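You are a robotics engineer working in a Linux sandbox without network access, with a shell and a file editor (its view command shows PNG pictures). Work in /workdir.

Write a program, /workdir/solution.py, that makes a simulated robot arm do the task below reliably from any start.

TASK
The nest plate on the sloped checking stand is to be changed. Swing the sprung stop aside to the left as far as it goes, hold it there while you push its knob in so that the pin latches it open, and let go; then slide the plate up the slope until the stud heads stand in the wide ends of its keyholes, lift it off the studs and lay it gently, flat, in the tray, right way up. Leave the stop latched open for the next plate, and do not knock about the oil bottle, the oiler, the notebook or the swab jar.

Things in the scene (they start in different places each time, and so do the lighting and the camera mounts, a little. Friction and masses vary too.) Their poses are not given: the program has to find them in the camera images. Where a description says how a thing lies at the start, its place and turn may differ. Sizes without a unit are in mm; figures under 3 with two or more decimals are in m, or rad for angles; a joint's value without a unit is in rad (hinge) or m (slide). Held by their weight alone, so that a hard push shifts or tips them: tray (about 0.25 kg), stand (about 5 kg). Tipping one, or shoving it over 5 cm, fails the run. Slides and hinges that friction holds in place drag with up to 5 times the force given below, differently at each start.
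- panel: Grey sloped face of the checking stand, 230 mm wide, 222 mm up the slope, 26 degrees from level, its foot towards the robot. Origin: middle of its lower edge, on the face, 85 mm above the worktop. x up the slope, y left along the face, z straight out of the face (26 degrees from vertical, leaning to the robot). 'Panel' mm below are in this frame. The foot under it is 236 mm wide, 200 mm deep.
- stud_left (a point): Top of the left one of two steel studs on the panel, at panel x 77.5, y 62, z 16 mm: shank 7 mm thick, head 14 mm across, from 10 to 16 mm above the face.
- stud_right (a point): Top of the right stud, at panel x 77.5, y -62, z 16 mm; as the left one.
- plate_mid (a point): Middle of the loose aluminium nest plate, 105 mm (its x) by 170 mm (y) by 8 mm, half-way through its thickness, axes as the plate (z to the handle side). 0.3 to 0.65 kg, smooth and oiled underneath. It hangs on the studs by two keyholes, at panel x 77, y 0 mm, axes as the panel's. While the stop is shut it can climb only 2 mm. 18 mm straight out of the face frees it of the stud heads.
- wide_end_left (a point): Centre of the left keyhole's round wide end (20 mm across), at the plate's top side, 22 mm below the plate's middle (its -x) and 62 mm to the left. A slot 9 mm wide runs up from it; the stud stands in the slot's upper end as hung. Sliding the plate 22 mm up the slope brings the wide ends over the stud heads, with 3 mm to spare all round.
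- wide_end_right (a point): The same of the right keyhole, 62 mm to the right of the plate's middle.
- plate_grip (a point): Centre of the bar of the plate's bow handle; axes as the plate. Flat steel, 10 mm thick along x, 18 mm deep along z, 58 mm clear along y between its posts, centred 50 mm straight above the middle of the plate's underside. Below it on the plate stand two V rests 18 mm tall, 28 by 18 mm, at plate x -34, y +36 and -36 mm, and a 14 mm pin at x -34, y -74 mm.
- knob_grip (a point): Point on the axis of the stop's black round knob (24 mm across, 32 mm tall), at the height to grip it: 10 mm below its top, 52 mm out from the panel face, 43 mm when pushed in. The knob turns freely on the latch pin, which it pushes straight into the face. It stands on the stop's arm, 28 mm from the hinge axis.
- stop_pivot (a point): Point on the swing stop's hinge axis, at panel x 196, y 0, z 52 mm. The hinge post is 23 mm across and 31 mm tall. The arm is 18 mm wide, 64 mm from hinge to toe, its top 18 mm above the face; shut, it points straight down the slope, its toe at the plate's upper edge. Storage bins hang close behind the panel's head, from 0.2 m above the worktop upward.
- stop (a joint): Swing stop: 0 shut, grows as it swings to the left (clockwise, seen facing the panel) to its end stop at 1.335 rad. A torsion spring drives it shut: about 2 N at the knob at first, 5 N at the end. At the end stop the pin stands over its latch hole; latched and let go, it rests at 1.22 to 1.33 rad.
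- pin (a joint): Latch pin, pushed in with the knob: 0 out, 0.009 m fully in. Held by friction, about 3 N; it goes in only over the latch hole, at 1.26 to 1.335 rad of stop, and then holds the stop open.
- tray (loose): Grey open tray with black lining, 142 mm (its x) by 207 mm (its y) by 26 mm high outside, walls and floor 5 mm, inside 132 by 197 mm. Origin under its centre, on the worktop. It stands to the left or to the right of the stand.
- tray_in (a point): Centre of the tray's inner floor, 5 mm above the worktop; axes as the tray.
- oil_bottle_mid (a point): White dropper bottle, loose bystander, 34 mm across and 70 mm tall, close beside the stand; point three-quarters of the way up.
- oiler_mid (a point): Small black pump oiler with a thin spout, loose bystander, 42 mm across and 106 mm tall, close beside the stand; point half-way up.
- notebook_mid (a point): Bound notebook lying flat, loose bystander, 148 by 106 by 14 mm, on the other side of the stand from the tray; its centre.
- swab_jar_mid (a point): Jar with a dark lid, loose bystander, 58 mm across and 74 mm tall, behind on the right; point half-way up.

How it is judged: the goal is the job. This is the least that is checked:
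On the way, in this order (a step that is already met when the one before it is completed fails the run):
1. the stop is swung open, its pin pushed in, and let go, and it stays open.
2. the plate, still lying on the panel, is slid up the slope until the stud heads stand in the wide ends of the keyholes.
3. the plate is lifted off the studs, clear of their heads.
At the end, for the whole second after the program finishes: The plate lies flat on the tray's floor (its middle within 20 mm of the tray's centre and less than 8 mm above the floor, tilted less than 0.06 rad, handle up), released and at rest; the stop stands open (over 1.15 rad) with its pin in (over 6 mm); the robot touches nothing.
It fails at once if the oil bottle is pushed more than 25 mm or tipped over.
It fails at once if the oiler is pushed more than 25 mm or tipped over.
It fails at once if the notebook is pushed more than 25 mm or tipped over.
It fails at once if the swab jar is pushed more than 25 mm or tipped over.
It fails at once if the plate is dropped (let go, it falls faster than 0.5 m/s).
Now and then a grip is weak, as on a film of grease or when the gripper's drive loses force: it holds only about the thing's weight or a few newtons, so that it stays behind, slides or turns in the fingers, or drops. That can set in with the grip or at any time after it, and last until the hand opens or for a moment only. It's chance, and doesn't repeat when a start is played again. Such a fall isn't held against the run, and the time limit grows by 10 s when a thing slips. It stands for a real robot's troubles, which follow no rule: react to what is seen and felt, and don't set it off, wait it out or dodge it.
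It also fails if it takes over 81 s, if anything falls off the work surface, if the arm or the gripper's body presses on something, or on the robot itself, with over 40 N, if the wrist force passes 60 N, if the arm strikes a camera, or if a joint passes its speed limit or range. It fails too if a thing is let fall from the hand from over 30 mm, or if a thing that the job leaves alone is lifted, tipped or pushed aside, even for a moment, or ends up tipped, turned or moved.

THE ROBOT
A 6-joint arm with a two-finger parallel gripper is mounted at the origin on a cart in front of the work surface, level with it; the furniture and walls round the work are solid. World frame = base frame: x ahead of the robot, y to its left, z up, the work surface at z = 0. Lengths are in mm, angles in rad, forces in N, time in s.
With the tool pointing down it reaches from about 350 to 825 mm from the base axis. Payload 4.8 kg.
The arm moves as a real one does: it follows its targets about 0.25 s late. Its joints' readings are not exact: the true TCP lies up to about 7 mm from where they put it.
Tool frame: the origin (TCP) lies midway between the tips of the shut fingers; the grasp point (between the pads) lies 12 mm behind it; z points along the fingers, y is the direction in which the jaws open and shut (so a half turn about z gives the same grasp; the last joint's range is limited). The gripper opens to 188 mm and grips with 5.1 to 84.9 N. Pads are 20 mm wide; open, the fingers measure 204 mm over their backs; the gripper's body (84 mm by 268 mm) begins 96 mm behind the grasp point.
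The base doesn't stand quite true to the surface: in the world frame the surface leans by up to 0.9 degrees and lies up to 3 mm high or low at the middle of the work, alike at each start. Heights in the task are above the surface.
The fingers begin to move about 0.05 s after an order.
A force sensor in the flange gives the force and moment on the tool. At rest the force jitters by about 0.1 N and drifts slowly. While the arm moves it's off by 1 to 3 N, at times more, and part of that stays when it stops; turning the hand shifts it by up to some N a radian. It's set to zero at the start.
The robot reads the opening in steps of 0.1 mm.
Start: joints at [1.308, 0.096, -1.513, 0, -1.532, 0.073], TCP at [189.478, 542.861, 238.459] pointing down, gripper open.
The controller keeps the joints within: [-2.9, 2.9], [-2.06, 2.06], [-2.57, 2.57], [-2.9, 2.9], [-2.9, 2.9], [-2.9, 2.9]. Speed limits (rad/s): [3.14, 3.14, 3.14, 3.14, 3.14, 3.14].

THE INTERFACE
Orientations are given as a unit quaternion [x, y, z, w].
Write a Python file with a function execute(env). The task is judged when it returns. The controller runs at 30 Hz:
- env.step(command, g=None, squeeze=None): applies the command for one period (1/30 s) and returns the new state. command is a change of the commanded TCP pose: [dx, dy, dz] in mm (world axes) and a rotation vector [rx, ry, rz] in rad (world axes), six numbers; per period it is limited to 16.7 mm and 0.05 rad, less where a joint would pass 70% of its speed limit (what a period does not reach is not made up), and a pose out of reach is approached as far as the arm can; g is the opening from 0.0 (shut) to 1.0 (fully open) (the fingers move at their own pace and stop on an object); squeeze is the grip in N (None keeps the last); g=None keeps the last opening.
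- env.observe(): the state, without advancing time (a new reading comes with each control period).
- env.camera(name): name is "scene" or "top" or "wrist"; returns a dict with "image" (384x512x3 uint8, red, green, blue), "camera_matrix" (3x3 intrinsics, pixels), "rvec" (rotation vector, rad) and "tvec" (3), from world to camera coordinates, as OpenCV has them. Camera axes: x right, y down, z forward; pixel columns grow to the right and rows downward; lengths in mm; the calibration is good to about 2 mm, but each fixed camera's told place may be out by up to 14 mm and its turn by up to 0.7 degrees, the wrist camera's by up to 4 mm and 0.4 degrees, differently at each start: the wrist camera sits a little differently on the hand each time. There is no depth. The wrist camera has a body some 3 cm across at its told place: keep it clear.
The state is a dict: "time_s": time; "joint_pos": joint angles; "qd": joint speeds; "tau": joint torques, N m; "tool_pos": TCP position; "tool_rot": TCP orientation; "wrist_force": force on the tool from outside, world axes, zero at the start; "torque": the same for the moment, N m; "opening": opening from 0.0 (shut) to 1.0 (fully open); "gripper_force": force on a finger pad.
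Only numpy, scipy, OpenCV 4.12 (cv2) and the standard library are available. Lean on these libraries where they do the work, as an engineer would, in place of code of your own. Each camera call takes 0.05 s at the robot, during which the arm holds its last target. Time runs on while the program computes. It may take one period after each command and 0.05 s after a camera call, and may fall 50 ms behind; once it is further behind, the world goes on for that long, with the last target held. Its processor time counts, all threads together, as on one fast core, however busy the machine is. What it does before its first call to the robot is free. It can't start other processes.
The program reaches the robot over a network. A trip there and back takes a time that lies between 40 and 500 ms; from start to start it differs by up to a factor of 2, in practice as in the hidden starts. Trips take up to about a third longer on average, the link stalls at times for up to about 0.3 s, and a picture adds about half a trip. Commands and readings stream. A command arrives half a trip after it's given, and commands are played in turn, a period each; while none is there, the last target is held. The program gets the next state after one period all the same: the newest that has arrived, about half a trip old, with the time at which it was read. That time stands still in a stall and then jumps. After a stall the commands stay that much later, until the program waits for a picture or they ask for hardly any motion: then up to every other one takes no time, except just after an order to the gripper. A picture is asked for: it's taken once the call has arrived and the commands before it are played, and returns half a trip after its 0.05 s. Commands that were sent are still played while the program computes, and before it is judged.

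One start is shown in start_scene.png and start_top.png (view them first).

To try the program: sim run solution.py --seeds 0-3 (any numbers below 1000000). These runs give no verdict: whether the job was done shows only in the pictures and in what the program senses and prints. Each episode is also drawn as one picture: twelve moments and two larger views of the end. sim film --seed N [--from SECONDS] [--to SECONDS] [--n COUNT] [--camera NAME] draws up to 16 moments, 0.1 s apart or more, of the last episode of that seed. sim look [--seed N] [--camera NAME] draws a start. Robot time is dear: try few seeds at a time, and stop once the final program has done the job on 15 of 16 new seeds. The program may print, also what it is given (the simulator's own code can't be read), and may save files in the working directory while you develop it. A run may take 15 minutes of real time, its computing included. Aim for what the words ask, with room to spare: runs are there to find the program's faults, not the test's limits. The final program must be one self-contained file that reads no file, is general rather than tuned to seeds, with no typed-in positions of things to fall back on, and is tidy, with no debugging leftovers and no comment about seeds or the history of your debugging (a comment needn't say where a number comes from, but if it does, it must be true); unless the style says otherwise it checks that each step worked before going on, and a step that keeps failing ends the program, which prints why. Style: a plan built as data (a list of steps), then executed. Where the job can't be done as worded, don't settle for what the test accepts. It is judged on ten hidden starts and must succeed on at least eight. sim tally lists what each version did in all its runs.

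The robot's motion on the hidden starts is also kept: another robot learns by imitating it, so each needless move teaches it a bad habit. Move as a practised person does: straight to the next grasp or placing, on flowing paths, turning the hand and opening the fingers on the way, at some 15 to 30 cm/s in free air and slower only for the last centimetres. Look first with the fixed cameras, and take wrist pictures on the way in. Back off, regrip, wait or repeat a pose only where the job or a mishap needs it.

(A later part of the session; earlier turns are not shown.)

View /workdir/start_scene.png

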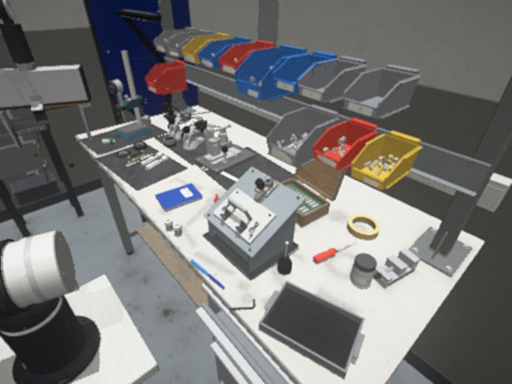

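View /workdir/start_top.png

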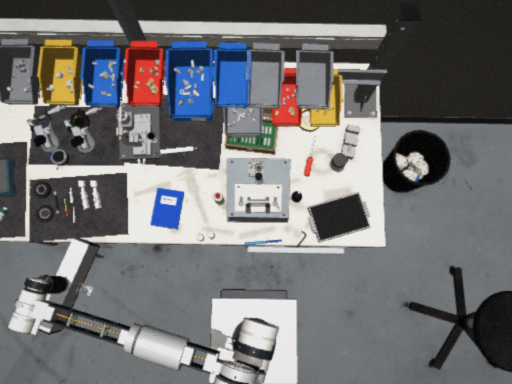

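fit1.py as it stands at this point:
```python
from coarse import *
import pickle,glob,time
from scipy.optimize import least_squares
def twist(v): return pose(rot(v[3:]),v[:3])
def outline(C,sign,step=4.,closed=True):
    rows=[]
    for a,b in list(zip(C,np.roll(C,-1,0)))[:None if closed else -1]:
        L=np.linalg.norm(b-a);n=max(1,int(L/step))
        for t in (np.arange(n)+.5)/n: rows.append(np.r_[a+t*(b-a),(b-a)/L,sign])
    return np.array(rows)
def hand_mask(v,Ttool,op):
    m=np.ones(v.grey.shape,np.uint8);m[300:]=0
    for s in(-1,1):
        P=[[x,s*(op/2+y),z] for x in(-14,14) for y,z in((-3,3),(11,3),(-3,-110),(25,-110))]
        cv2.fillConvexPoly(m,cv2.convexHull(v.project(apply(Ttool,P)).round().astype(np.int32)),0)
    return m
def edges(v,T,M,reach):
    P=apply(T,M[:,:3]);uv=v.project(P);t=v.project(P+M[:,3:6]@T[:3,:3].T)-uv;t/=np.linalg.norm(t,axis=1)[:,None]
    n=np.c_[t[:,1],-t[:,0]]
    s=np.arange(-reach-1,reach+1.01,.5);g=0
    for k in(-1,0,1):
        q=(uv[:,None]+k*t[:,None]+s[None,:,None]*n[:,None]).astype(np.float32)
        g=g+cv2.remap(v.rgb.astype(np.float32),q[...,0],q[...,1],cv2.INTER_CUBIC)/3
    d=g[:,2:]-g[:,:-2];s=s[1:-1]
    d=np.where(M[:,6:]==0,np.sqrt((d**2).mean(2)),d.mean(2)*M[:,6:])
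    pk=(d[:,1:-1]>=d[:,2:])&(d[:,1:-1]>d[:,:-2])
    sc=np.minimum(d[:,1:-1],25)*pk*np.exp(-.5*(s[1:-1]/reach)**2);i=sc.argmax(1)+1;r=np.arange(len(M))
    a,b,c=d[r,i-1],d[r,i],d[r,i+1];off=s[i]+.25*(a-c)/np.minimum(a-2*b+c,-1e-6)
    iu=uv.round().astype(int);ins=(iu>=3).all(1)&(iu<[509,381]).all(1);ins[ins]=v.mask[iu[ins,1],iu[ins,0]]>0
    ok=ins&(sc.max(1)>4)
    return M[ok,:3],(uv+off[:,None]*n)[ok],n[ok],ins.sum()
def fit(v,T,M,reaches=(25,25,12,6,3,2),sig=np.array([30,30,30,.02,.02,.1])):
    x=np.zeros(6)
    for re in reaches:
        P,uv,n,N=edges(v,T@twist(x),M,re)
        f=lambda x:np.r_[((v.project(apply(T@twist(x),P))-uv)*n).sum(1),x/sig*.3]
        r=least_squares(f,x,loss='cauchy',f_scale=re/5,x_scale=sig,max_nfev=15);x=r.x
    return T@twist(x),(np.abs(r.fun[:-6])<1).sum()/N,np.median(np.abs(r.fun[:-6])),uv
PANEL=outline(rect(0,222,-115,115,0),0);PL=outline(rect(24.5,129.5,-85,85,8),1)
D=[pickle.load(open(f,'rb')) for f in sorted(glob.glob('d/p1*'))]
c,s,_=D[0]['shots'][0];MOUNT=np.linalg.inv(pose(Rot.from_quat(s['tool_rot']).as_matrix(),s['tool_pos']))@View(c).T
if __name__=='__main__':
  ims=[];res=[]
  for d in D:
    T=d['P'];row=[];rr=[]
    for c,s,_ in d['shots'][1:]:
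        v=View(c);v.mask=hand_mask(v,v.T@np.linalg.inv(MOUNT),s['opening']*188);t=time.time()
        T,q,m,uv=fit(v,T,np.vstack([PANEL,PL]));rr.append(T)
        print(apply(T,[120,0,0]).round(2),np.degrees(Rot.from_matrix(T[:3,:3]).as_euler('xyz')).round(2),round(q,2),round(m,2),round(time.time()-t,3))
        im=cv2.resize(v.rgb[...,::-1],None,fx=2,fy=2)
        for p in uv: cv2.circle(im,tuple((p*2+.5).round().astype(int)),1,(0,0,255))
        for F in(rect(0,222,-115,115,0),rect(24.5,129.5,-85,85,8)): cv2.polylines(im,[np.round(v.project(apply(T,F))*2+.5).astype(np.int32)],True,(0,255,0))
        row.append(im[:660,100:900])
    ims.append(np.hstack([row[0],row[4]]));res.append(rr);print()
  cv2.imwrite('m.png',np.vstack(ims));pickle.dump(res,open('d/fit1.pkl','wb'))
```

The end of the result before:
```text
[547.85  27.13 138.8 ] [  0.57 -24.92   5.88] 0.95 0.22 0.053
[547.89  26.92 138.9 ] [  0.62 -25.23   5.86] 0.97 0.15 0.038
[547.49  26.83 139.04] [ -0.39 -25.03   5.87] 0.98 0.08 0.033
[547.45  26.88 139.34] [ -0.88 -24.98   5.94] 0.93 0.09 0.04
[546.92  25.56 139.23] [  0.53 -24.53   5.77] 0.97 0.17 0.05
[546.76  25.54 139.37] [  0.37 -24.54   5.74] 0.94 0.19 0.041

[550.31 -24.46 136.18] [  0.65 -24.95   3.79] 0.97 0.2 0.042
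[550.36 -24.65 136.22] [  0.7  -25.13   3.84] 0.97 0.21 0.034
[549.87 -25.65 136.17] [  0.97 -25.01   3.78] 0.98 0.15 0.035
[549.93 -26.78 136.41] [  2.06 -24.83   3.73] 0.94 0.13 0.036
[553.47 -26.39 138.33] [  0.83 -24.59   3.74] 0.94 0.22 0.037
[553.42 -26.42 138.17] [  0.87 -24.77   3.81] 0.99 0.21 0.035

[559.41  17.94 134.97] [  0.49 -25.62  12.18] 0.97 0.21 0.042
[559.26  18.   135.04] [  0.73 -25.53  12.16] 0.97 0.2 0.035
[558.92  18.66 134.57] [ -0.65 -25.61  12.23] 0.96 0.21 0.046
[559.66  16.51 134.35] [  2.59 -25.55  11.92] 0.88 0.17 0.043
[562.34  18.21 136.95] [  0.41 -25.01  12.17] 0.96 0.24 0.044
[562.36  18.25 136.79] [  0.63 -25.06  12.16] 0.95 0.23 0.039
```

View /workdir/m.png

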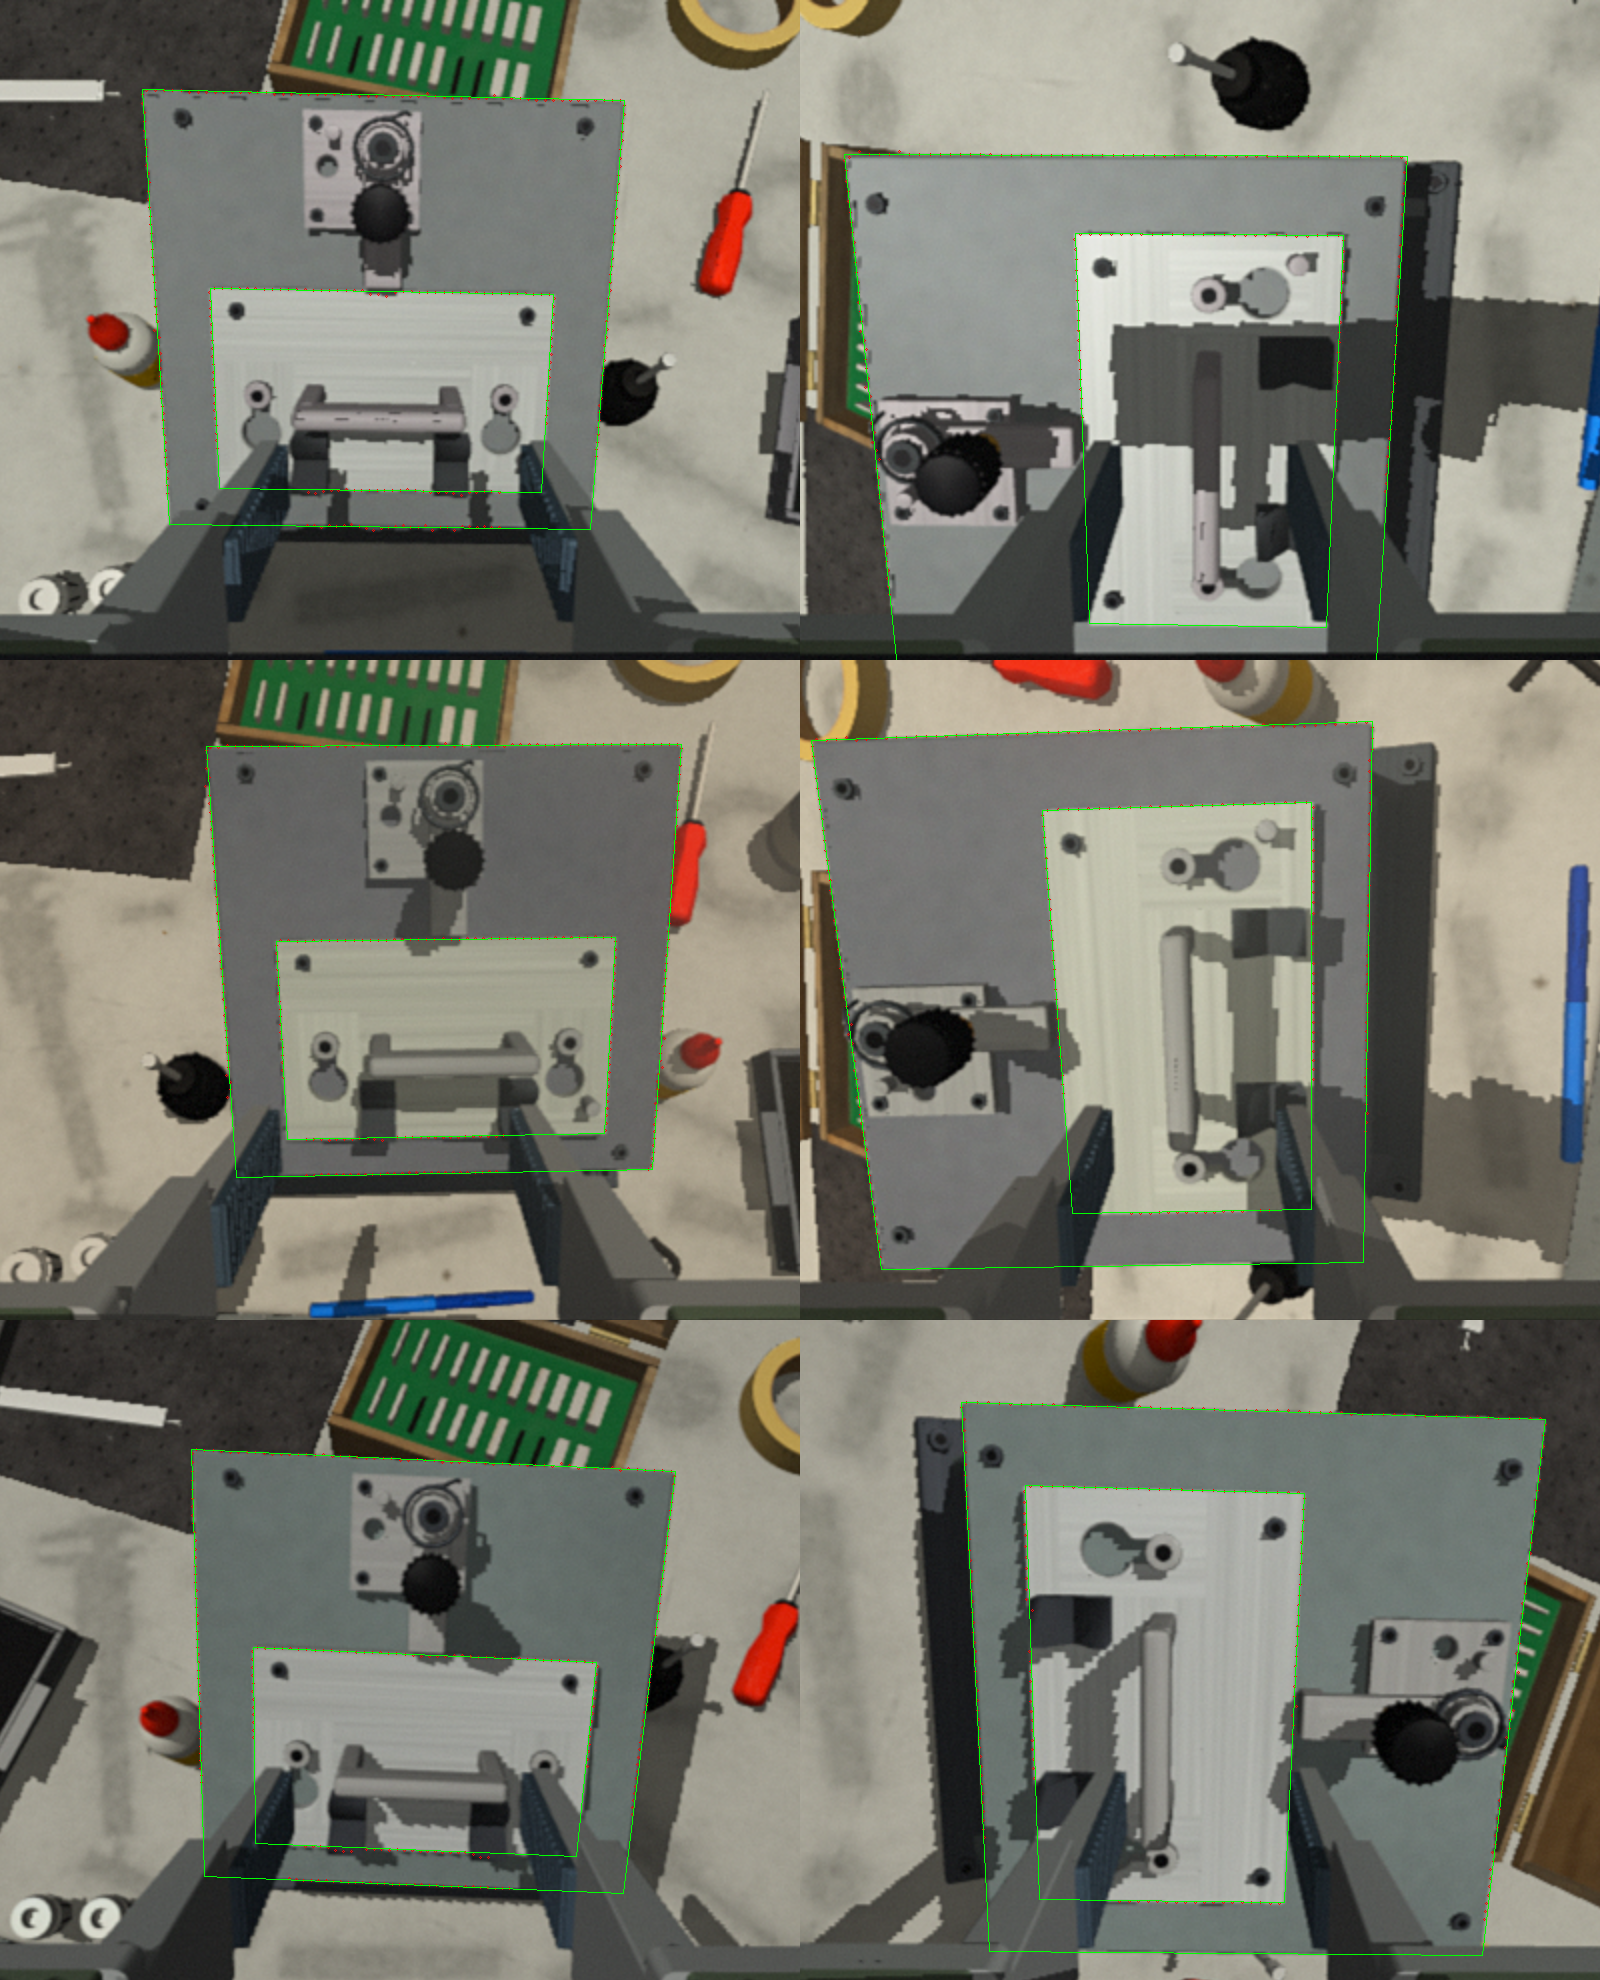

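```bash
cd /workdir; cat > fit2.py <<'E'
from fit1 import *
import sys
np.set_printoptions(suppress=True,linewidth=200)
print(MOUNT.round(4))
def band(v):
    g=v.grey;out=[]
    for u in range(10,505,10):
        p=g[300:384,u-3:u+4].mean(1);d=np.diff(p)
        i=d[30:].argmax()+30; j=d[i-27:i-14].argmin()+i-27
        sub=lambda i:300.5+i+.5*(d[i-1]-d[i+1])/(d[i-1]-2*d[i]+d[i+1])
        out.append((u,sub(j),sub(i)))
    return np.array(out)
for f in sorted(glob.glob('d/p0*')):
    b=band(View(pickle.load(open(f,'rb'))['wrist']))
    print([np.polyfit((b[:,0]-256)/256,b[:,k],2).round(2) for k in(1,2)])
# pad corners back-projected on the inner pad planes
for d in D:
  for k in (0,2):
    c,s,_=d['shots'][k];v=View(c);v.T=MOUNT
    im=cv2.resize(((v.rgb[...,::-1]/255.)**.6*255).astype(np.uint8),None,fx=4,fy=4,interpolation=cv2.INTER_CUBIC)
    for sg in(-1,1):
        y=sg*s['opening']*94;y2=y+3*sg
        P=np.array([[10,y,0],[-10,y,0],[-10,y,-60],[-10,y2,-60],[10,y2,-60],[10,y2,0]])
        cv2.polylines(im,[np.round(v.project(P)*4+1.5).astype(np.int32)],True,(0,255,0))
    d['im%d'%k]=im[820:1400] if k==0 else im[820:1400,512:1536]
cv2.imwrite('m.png',np.vstack([D[0]['im0'],D[1]['im0'],np.hstack([D[0]['im2'],D[1]['im2']])]))
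E
python3 fit2.py
```

View /workdir/m.png

```text
[[   0.0007   -0.9717   -0.2361   76.4005]
 [   1.        0.0007   -0.0001    4.1366]
 [   0.0003   -0.2361    0.9717 -202.101 ]
 [   0.        0.        0.        1.    ]]
[array([  0.2 ,  -0.85, 330.  ]), array([  0.03,  -0.74, 350.98])]
[array([ -0.06,  -1.35, 333.74]), array([  0.02,  -1.47, 355.15])]
[array([  0.29,   1.  , 332.21]), array([  0.15,   1.11, 353.17])]
[array([  0.19,  -0.75, 326.11]), array([ -0.17,  -0.69, 347.11])]
```

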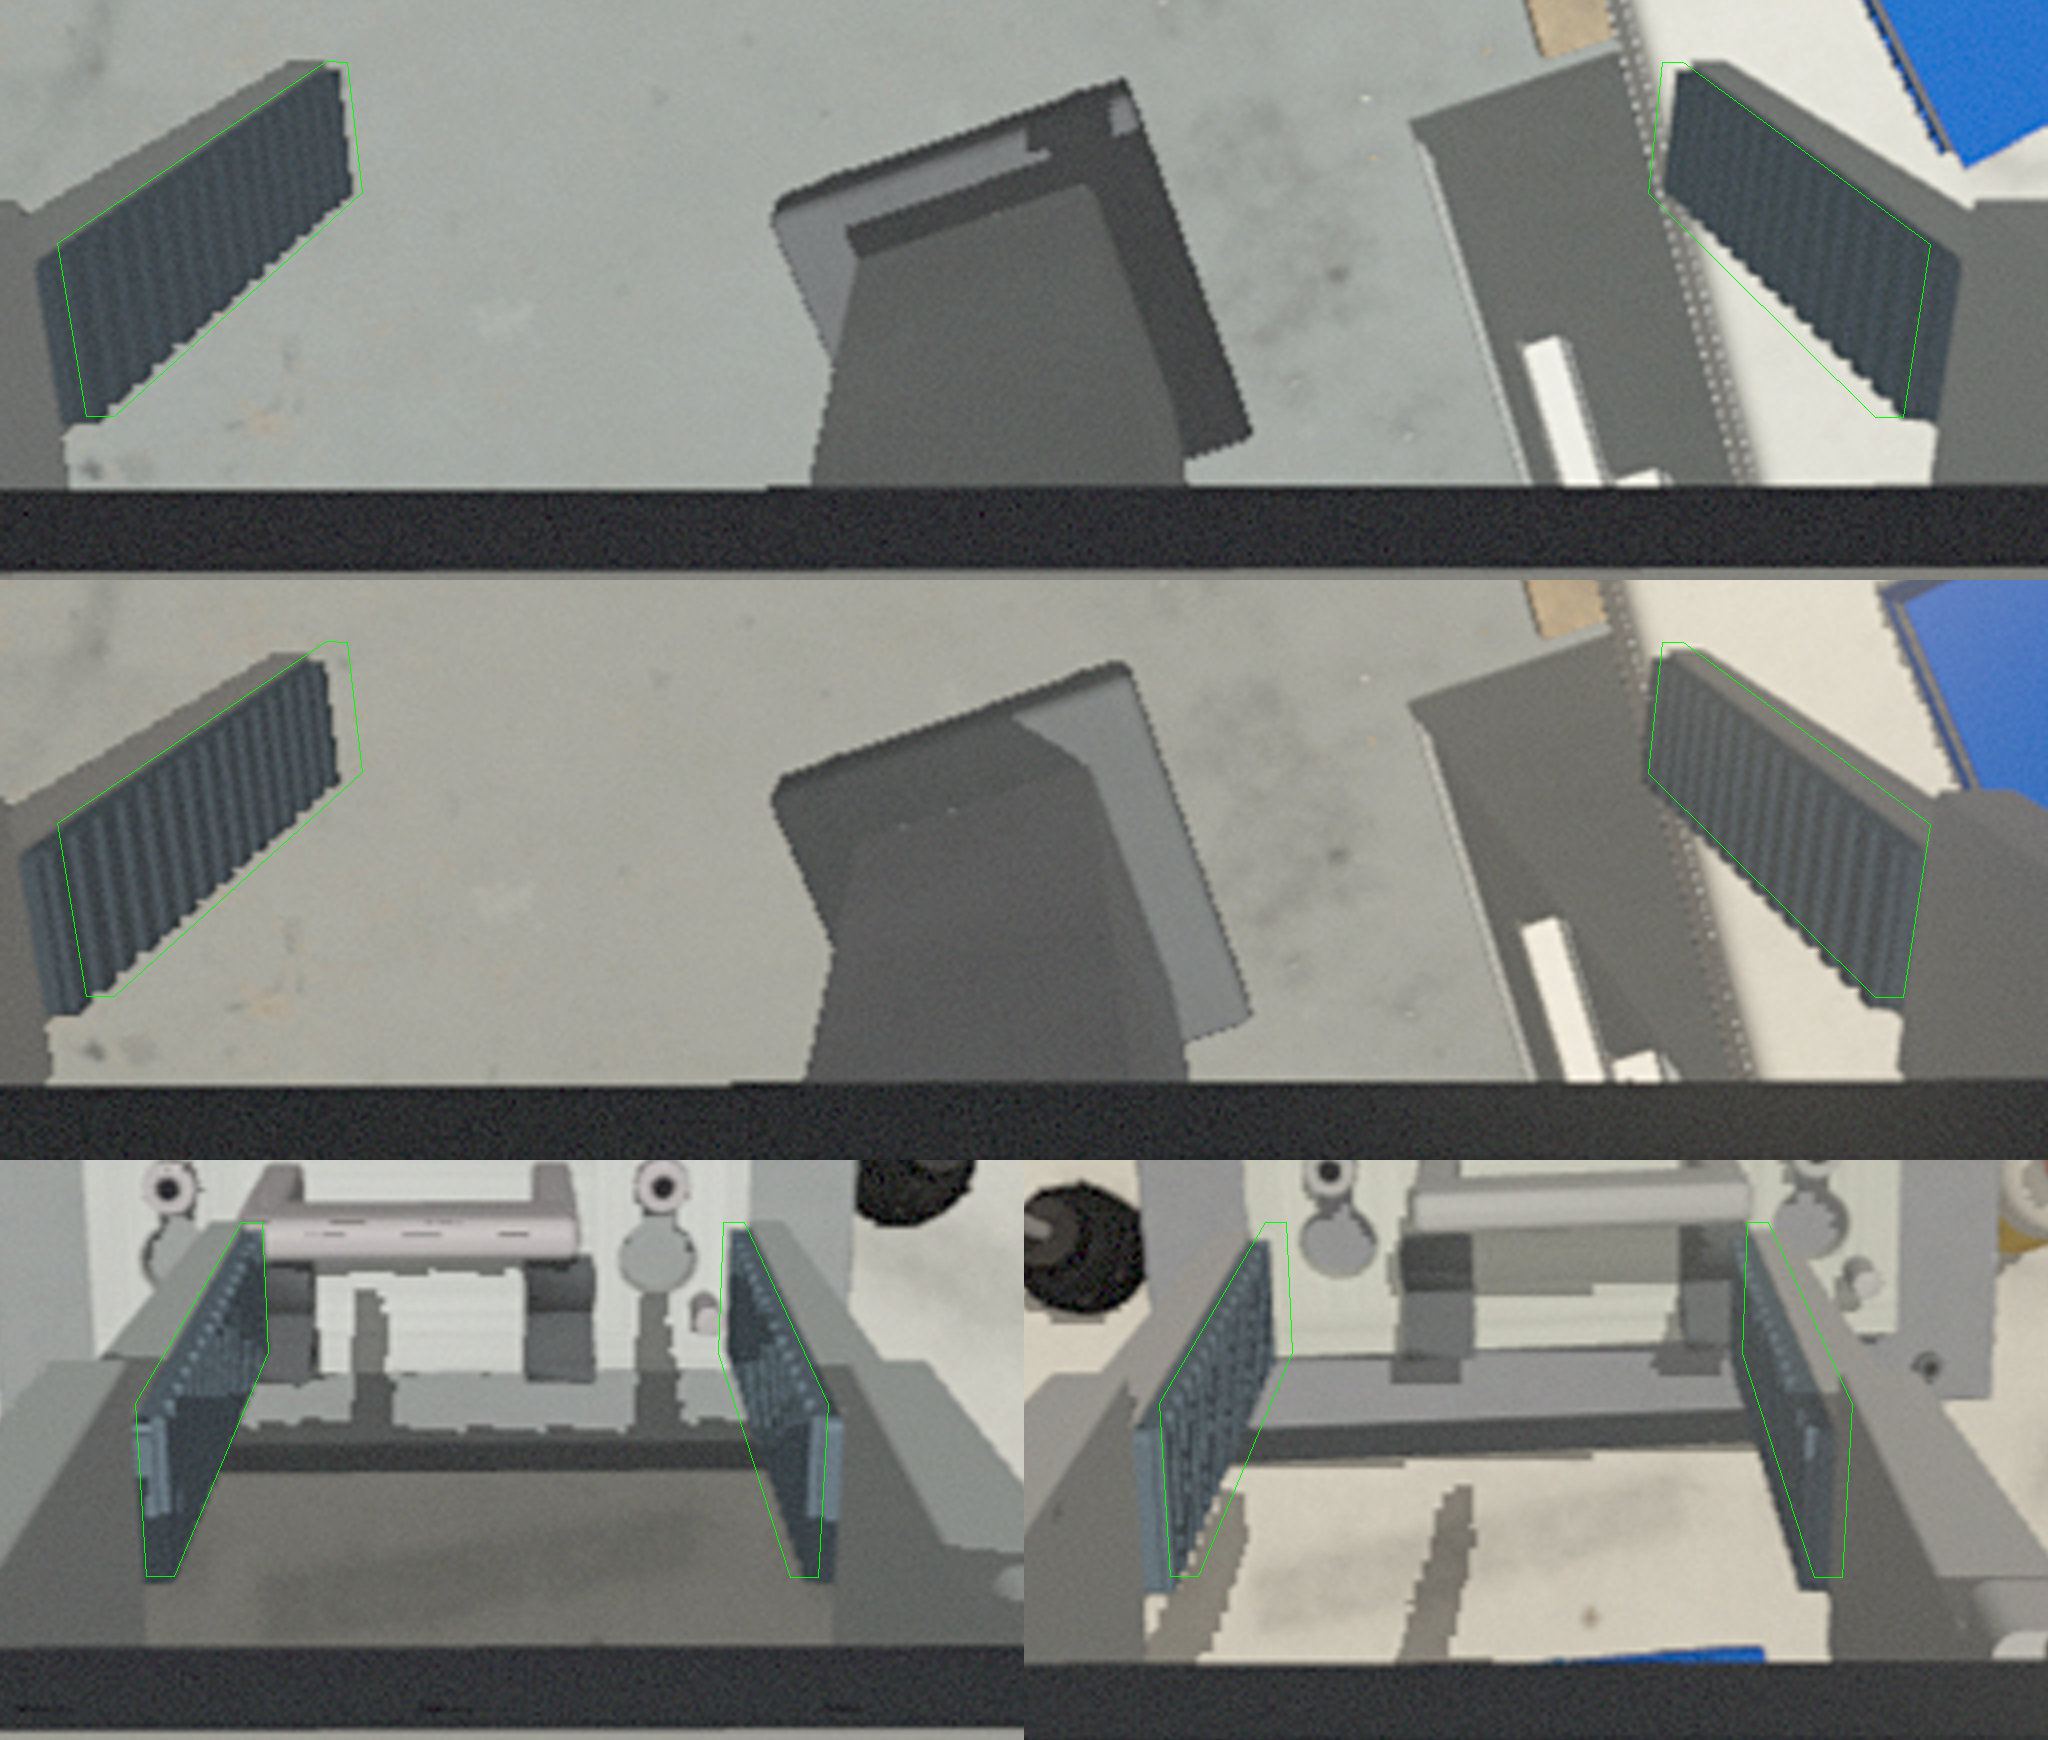

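```bash
cd /workdir; cat > fit3.py <<'E'
from fit1 import *
import sys
np.set_printoptions(suppress=True,linewidth=200,precision=2)
R0=pickle.load(open('d/fit1.pkl','rb'))
def hand(g,op):
    w,z0,L,t,y0,b1,b2=g[:7];M=[]
    for s in(-1,1):
        y=s*(op/2+y0);y2=y+s*t
        C=np.array([[w,y,z0],[-w,y,z0],[-w,y,-L],[-w,y2,-L],[w,y2,-L],[w,y2,z0]])
        for a,b,n in zip(C,np.roll(C,-1,0),(8,20,2,8,20,2)):
            for u in (np.arange(n)+1)/(n+1): M.append(np.r_[a+u*(b-a),(b-a)/np.linalg.norm(b-a),0])
    for z in(b1,b2):
        for y in np.linspace(-40,40,15): M.append([g[10],y,z,0,1,0,0])
    return np.array(M)
g0=np.array([9.5,-.5,61,3,.3,-108,-115,0,0,0,12.])
def edges_i(v,T,M,re):
    M2=M.copy();P,uv,n,_=edges(v,T,M,re)
    idx=[np.flatnonzero((M[:,:3]==p).all(1))[0] for p in P]
    return np.array(idx,int),uv,n
V=[]
for k,d in enumerate(D):
    for j,(c,s,_) in enumerate(d['shots']):
        v=View(c);v.tool=v.T@np.linalg.inv(MOUNT);v.op=s['opening']*188;v.m=hand_mask(v,v.tool,v.op);v.k=k;v.j=j;v.K0=v.K.copy();V.append(v)
def setup(x):
    g=g0+x[:11]
    for v in V:
        r=x[11+14*v.k:25+14*v.k];v.T=v.tool@MOUNT@twist(r[:6]);v.P=R0[v.k][1]@twist(r[6:12]);v.PL=v.P@pose(p=[r[12],r[13],0])
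        v.K=v.K0+[[g[7],0,g[8]],[0,g[7],g[9]],[0,0,0]];v.H=hand(g,v.op)
for ks in (1e-3,10):
  sig=np.r_[2,2,5,2,2,20,20,ks,ks,ks,20,np.tile([2,2,2,.004,.004,.004,10,10,10,.05,.05,.05,1,1],3)]
  x=np.zeros(len(sig))
  for re in(8,6,4,2,2):
    setup(x);O=[]
    for v in V:
        v.mask=np.ones_like(v.m)
        if v.op>5:O.append((v,'H',*edges_i(v,v.tool,v.H,re)))
        v.mask=v.m
        if v.j: O.append((v,'P',*edges_i(v,v.P,PANEL,re)));O.append((v,'L',*edges_i(v,v.PL,PL,re)))
    def f(x):
        setup(x);r=[]
        for v,t,i,uv,n in O:
            T,M={'H':(v.tool,v.H),'P':(v.P,PANEL),'L':(v.PL,PL)}[t]
            r.append(((v.project(apply(T,M[i,:3]))-uv)*n).sum(1))
        f.r=r
        return np.r_[np.concatenate(r),x/sig*.5]
    x=least_squares(f,x,loss='soft_l1',f_scale=.3,x_scale=sig,max_nfev=8).x
  f(x);print('g',g0+x[:11])
  for k in range(3):
    r=x[11+14*k:25+14*k];print(r[:3],np.degrees(r[3:6]),r[12:],np.degrees(Rot.from_matrix((R0[k][1]@twist(r[6:12]))[:3,:3]).as_euler('xyz')),(R0[k][1]@twist(r[6:12]))[:3,3])
  for t in 'HPL':print(t,np.array([np.median(np.abs(r)) for o,r in zip(O,f.r) if o[1]==t]))
E
time python3 fit3.py
```

```text
g [   9.21    4.06   56.76    3.06   -0.2  -125.28 -132.16   -0.     -0.     -0.     29.22]
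[-1.23 -0.63  7.85] [0.04 0.21 0.15] [-0.04  0.38] [  0.43 -25.1    5.71] [442.28  15.93  80.31]
[ 1.94 -1.91  6.39] [0.09 0.1  0.24] [ 0.   -0.16] [  0.51 -25.05   3.52] [445.43 -34.06  79.87]
[-1.16 -3.13  4.98] [-0.01 -0.06 -0.14] [-0.14 -0.15] [  0.48 -25.44  12.27] [456.94  -2.63  79.25]
H [0.2  0.17 0.13 0.16 0.1  0.16 0.15 0.12 0.14 0.14 0.1  0.13 0.34 0.13 0.13 0.1  0.14 0.12]
P [0.31 0.29 0.15 0.19 0.22 0.13 0.37 0.33 0.29 0.39 0.3  0.27 0.23 0.23 0.29 0.3  0.21 0.22]
L [0.32 0.26 0.28 0.58 0.28 0.32 0.22 0.29 0.48 0.86 0.54 0.38 0.39 0.34 0.6  1.06 0.52 0.45]
g [   9.22    5.17   55.08    3.05   -0.18 -124.95 -131.58   -3.48   -1.22   -0.95   30.58]
[-1.29 -1.35 10.84] [0.07 0.06 0.18] [-0.1   0.34] [  0.54 -24.92   5.65] [442.06  15.94  81.01]
[ 1.9  -2.63  9.38] [ 0.12 -0.06  0.26] [-0.09 -0.18] [  0.62 -24.89   3.47] [445.2  -34.02  80.5 ]
[-1.22 -3.79  7.99] [ 0.04 -0.22 -0.12] [-0.2  -0.12] [  0.43 -25.24  12.24] [456.82  -2.54  79.78]
H [0.24 0.16 0.13 0.14 0.09 0.14 0.19 0.12 0.14 0.14 0.09 0.13 0.31 0.13 0.14 0.12 0.11 0.14]
P [0.26 0.29 0.16 0.17 0.2  0.12 0.29 0.32 0.33 0.35 0.31 0.28 0.21 0.19 0.26 0.27 0.25 0.24]
L [0.32 0.23 0.18 0.39 0.27 0.35 0.28 0.34 0.38 0.63 0.45 0.31 0.38 0.34 0.57 0.9  0.42 0.37]

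real	1m26.269s
user	1m43.363s
sys	0m0.240s
```

```bash
cd /workdir; python3 - <<'E'
s=open('fit3.py').read()
s=s.replace("for u in (np.arange(n)+1)/(n+1): M.append(np.r_[a+u*(b-a),(b-a)/np.linalg.norm(b-a),0])","u=(np.arange(n)+1)/(n+1);M.append(np.c_[a+u[:,None]*(b-a),np.tile((b-a)/np.linalg.norm(b-a),(n,1)),0*u])").replace("return np.array(M)","return np.vstack(M)")
s=s.replace("g0=np.array([9.5,-.5,61,3,.3,-108,-115,0,0,0,12.])","g0=np.array([9.3,0,61,3,0,-129,-136,0,0,0,29.])").replace("np.r_[2,2,5,2,2,","np.r_[2,1e-4,5,2,2,").replace("(1e-3,10)","(1e-3,)").replace("(8,6,4,2,2)","(8,5,2,2)")
s+='''
for (v,t,i,uv,n),r in zip(O,f.r):
    if t!='H':
        M={'P':PANEL,'L':PL}[t][i]
        print(v.k,v.j,t,np.array([np.median(r[(M[:,3:5]==d).all(1)]) for d in([1,0],[0,1],[-1,0],[0,-1])]))
'''
open('fit4.py','w').write(s)
E
OMP_NUM_THREADS=1 python3 fit4.py 2>/dev/null
```

```text
g [   9.24    0.     60.86    3.03   -0.17 -175.36 -177.62   -0.     -0.     -0.     60.58]
[-1.28 -0.29  4.18] [-0.09  0.23  0.15] [-0.03  0.33] [  0.26 -25.12   5.71] [440.48  15.86  83.64]
[ 1.97 -0.66  2.23] [0.15 0.1  0.29] [ 0.01 -0.16] [  0.55 -25.04   3.48] [443.62 -34.12  83.71]
[-1.12 -1.94  0.76] [ 0.03 -0.05 -0.07] [-0.11 -0.14] [  0.51 -25.47  12.19] [455.15  -2.92  83.13]
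H [0.19 0.2  0.21 0.26 0.15 0.2  0.25 0.12 0.14 0.13 0.12 0.14 0.39 0.14 0.14 0.12 0.14 0.16]
P [0.3  0.18 0.17 0.19 0.29 0.21 0.36 0.35 0.27 0.37 0.28 0.26 0.25 0.24 0.29 0.27 0.21 0.24]
L [0.27 0.21 0.32 0.58 0.22 0.31 0.26 0.33 0.51 0.92 0.51 0.43 0.41 0.34 0.64 1.13 0.56 0.51]
0 1 P [-0.32 -0.27  0.16 -0.22]
0 1 L [0.53 0.08 0.26 0.36]
0 2 P [-0.16  0.07  0.03 -0.22]
0 2 L [0.6  0.08 0.25 0.18]
0 3 P [ 0.24 -0.13 -0.43   nan]
0 3 L [  nan -0.34 -0.07   nan]
0 4 P [ 0.46  0.03 -0.59   nan]
0 4 L [  nan -0.6  -0.16   nan]
0 5 P [-0.14 -0.06   nan -0.2 ]
0 5 L [0.09 0.89  nan 0.02]
0 6 P [-0.06  0.05   nan -0.26]
0 6 L [-0.25  0.89   nan  0.06]
1 1 P [-0.41  0.13  0.34 -0.67]
1 1 L [0.1  0.39 0.59 0.  ]
1 2 P [-0.27  0.22  0.19 -0.78]
1 2 L [0.16 0.42 0.66 0.02]
1 3 P [ 0.09 -0.37 -0.33   nan]
1 3 L [ 0.73 -0.47  0.45   nan]
1 4 P [ 0.27 -0.35 -0.58   nan]
1 4 L [ 0.97 -0.9    nan   nan]
1 5 P [ 0.04 -0.35   nan -0.36]
1 5 L [0.04 0.48 0.98 0.68]
1 6 P [ 0.01 -0.32 -0.27 -0.24]
1 6 L [0.04 0.47 1.1  0.47]
2 1 P [-0.03  0.02 -0.11 -0.39]
2 1 L [0.62 0.37 0.47 0.09]
2 2 P [-0.27  0.11  0.02 -0.27]
2 2 L [0.42 0.18 0.72 0.28]
2 3 P [-0.08 -0.26 -0.34   nan]
2 3 L [  nan -0.64   nan   nan]
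2 4 P [-0.02 -0.07 -0.63   nan]
2 4 L [  nan -1.08   nan   nan]
2 5 P [  nan -0.15 -0.03 -0.09]
2 5 L [1.02 0.72 0.1  0.51]
2 6 P [  nan -0.06  0.   -0.05]
2 6 L [0.56 0.71 0.07 0.45]
```

```bash
cd /workdir; python3 - <<'E'
s=open('fit4.py').read()
s=s.replace("[g[10],y,z,0,1,0,0]","[29,y,z,0,1,0,0]").replace("0,0,0,29.])","0,0,0,0.])")
s=s.replace("pose(p=[r[12],r[13],0])","pose(p=[r[12],r[13],g[10]])").replace("ks,ks,ks,20,","ks,ks,ks,3,")
s=s.replace("sig=np.r_[","sig=np.r_[").replace(",1,1],3)]",",1,1],3),1,1]")
s=s.replace("r.append(((v.project(apply(T,M[i,:3]))-uv)*n).sum(1))","""Q=M[i,:3]+np.c_[M[i,4],-M[i,3],0*i]*{'H':0,'P':x[-2],'L':x[-1]}[t]
            r.append(((v.project(apply(T,Q))-uv)*n).sum(1))""")
s=s.replace("(1e-3,)","(1e-3,10)").replace("print('g',g0+x[:11])","print('g',g0+x[:11],x[-2:])")
open('fit5.py','w').write(s)
E
OMP_NUM_THREADS=1 python3 fit5.py 2>/dev/null
```

```text
g [   9.28   -0.     60.47    3.02   -0.16 -127.21 -134.21    0.     -0.     -0.      1.88] [-0.29 -0.05]
[-1.21 -0.69  4.8 ] [-0.16  0.21  0.17] [0.2  0.24] [  0.36 -25.08   5.68] [440.54  15.86  83.67]
[ 2.12 -0.92  2.13] [0.04 0.06 0.32] [0.18 0.16] [  0.66 -25.29   3.44] [443.5  -34.02  83.57]
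[-1.13 -2.11  0.49] [-0.05 -0.04 -0.06] [ 0.22 -0.14] [  0.63 -25.49  12.19] [454.81  -3.12  83.86]
H [0.3  0.23 0.21 0.25 0.16 0.21 0.36 0.17 0.16 0.17 0.12 0.21 0.38 0.18 0.22 0.18 0.18 0.28]
P [0.31 0.18 0.15 0.29 0.24 0.17 0.24 0.25 0.24 0.28 0.25 0.24 0.18 0.19 0.26 0.33 0.2  0.22]
L [0.12 0.09 0.04 0.1  0.07 0.15 0.16 0.22 0.12 0.34 0.11 0.07 0.23 0.17 0.27 0.36 0.09 0.12]
g [   9.29   -0.     60.68    3.     -0.17 -127.08 -134.11    0.33   -1.68   -1.59    2.08] [-0.22 -0.04]
[-1.3  -0.86  4.55] [ 0.03 -0.01  0.2 ] [0.21 0.14] [  0.3  -25.22   5.62] [440.59  15.99  83.36]
[ 1.87 -1.01  1.9 ] [ 0.25 -0.13  0.28] [0.2  0.15] [  0.58 -25.42   3.47] [443.57 -34.09  83.23]
[-1.25 -2.2   0.41] [ 0.16 -0.27 -0.1 ] [ 0.29 -0.14] [  0.77 -25.51  12.2 ] [454.89  -3.11  83.41]
H [0.37 0.28 0.25 0.28 0.19 0.2  0.4  0.15 0.15 0.15 0.13 0.21 0.38 0.19 0.22 0.17 0.16 0.27]
P [0.28 0.16 0.14 0.24 0.23 0.17 0.25 0.23 0.24 0.25 0.21 0.22 0.2  0.18 0.25 0.32 0.21 0.23]
L [0.13 0.1  0.06 0.25 0.08 0.15 0.15 0.2  0.11 0.19 0.1  0.11 0.17 0.14 0.29 0.38 0.12 0.11]
0 1 P [-0.21 -0.33  0.25  0.3 ]
0 1 L [ 0.   -0.11 -0.19  0.1 ]
0 2 P [-0.07  0.09  0.13  0.14]
0 2 L [ 0.1  -0.05 -0.28 -0.15]
0 3 P [ 0.2  -0.09 -0.21   nan]
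0 3 L [  nan  0.04 -0.73   nan]
0 4 P [ 0.35  0.21 -0.34   nan]
0 4 L [  nan  0.15 -0.93   nan]
0 5 P [-0.11  0.1    nan -0.06]
0 5 L [-0.13  0.01   nan -0.09]
0 6 P [ 0.01  0.15   nan -0.08]
0 6 L [-0.54  0.02   nan -0.06]
1 1 P [-0.28  0.04  0.44  0.03]
1 1 L [-0.09  0.24 -0.08 -0.1 ]
1 2 P [-0.18  0.14  0.29 -0.06]
1 2 L [ 0.    0.33 -0.07 -0.16]
1 3 P [ 0.13 -0.28 -0.18   nan]
1 3 L [ 0.3  -0.04 -0.52   nan]
1 4 P [ 0.18 -0.11 -0.49   nan]
1 4 L [ 0.46 -0.11   nan   nan]
1 5 P [ 0.1  -0.07   nan -0.21]
1 5 L [-0.09  0.02  0.07  0.42]
1 6 P [ 0.08 -0.06  0.47 -0.09]
1 6 L [-0.08 -0.01  0.12  0.16]
2 1 P [ 0.12  0.05  0.02 -0.08]
2 1 L [ 0.04  0.15 -0.   -0.25]
2 2 P [-0.11  0.11  0.17  0.06]
2 2 L [-0.09  0.05  0.18 -0.07]
2 3 P [ 0.05 -0.13 -0.28   nan]
2 3 L [  nan -0.22   nan   nan]
2 4 P [ 0.06  0.1  -0.56   nan]
2 4 L [  nan -0.38   nan   nan]
2 5 P [  nan -0.16  0.04 -0.03]
2 5 L [ 0.03  0.11 -0.05  0.16]
2 6 P [ nan 0.02 0.09 0.03]
2 6 L [-0.33  0.11 -0.06  0.11]
```

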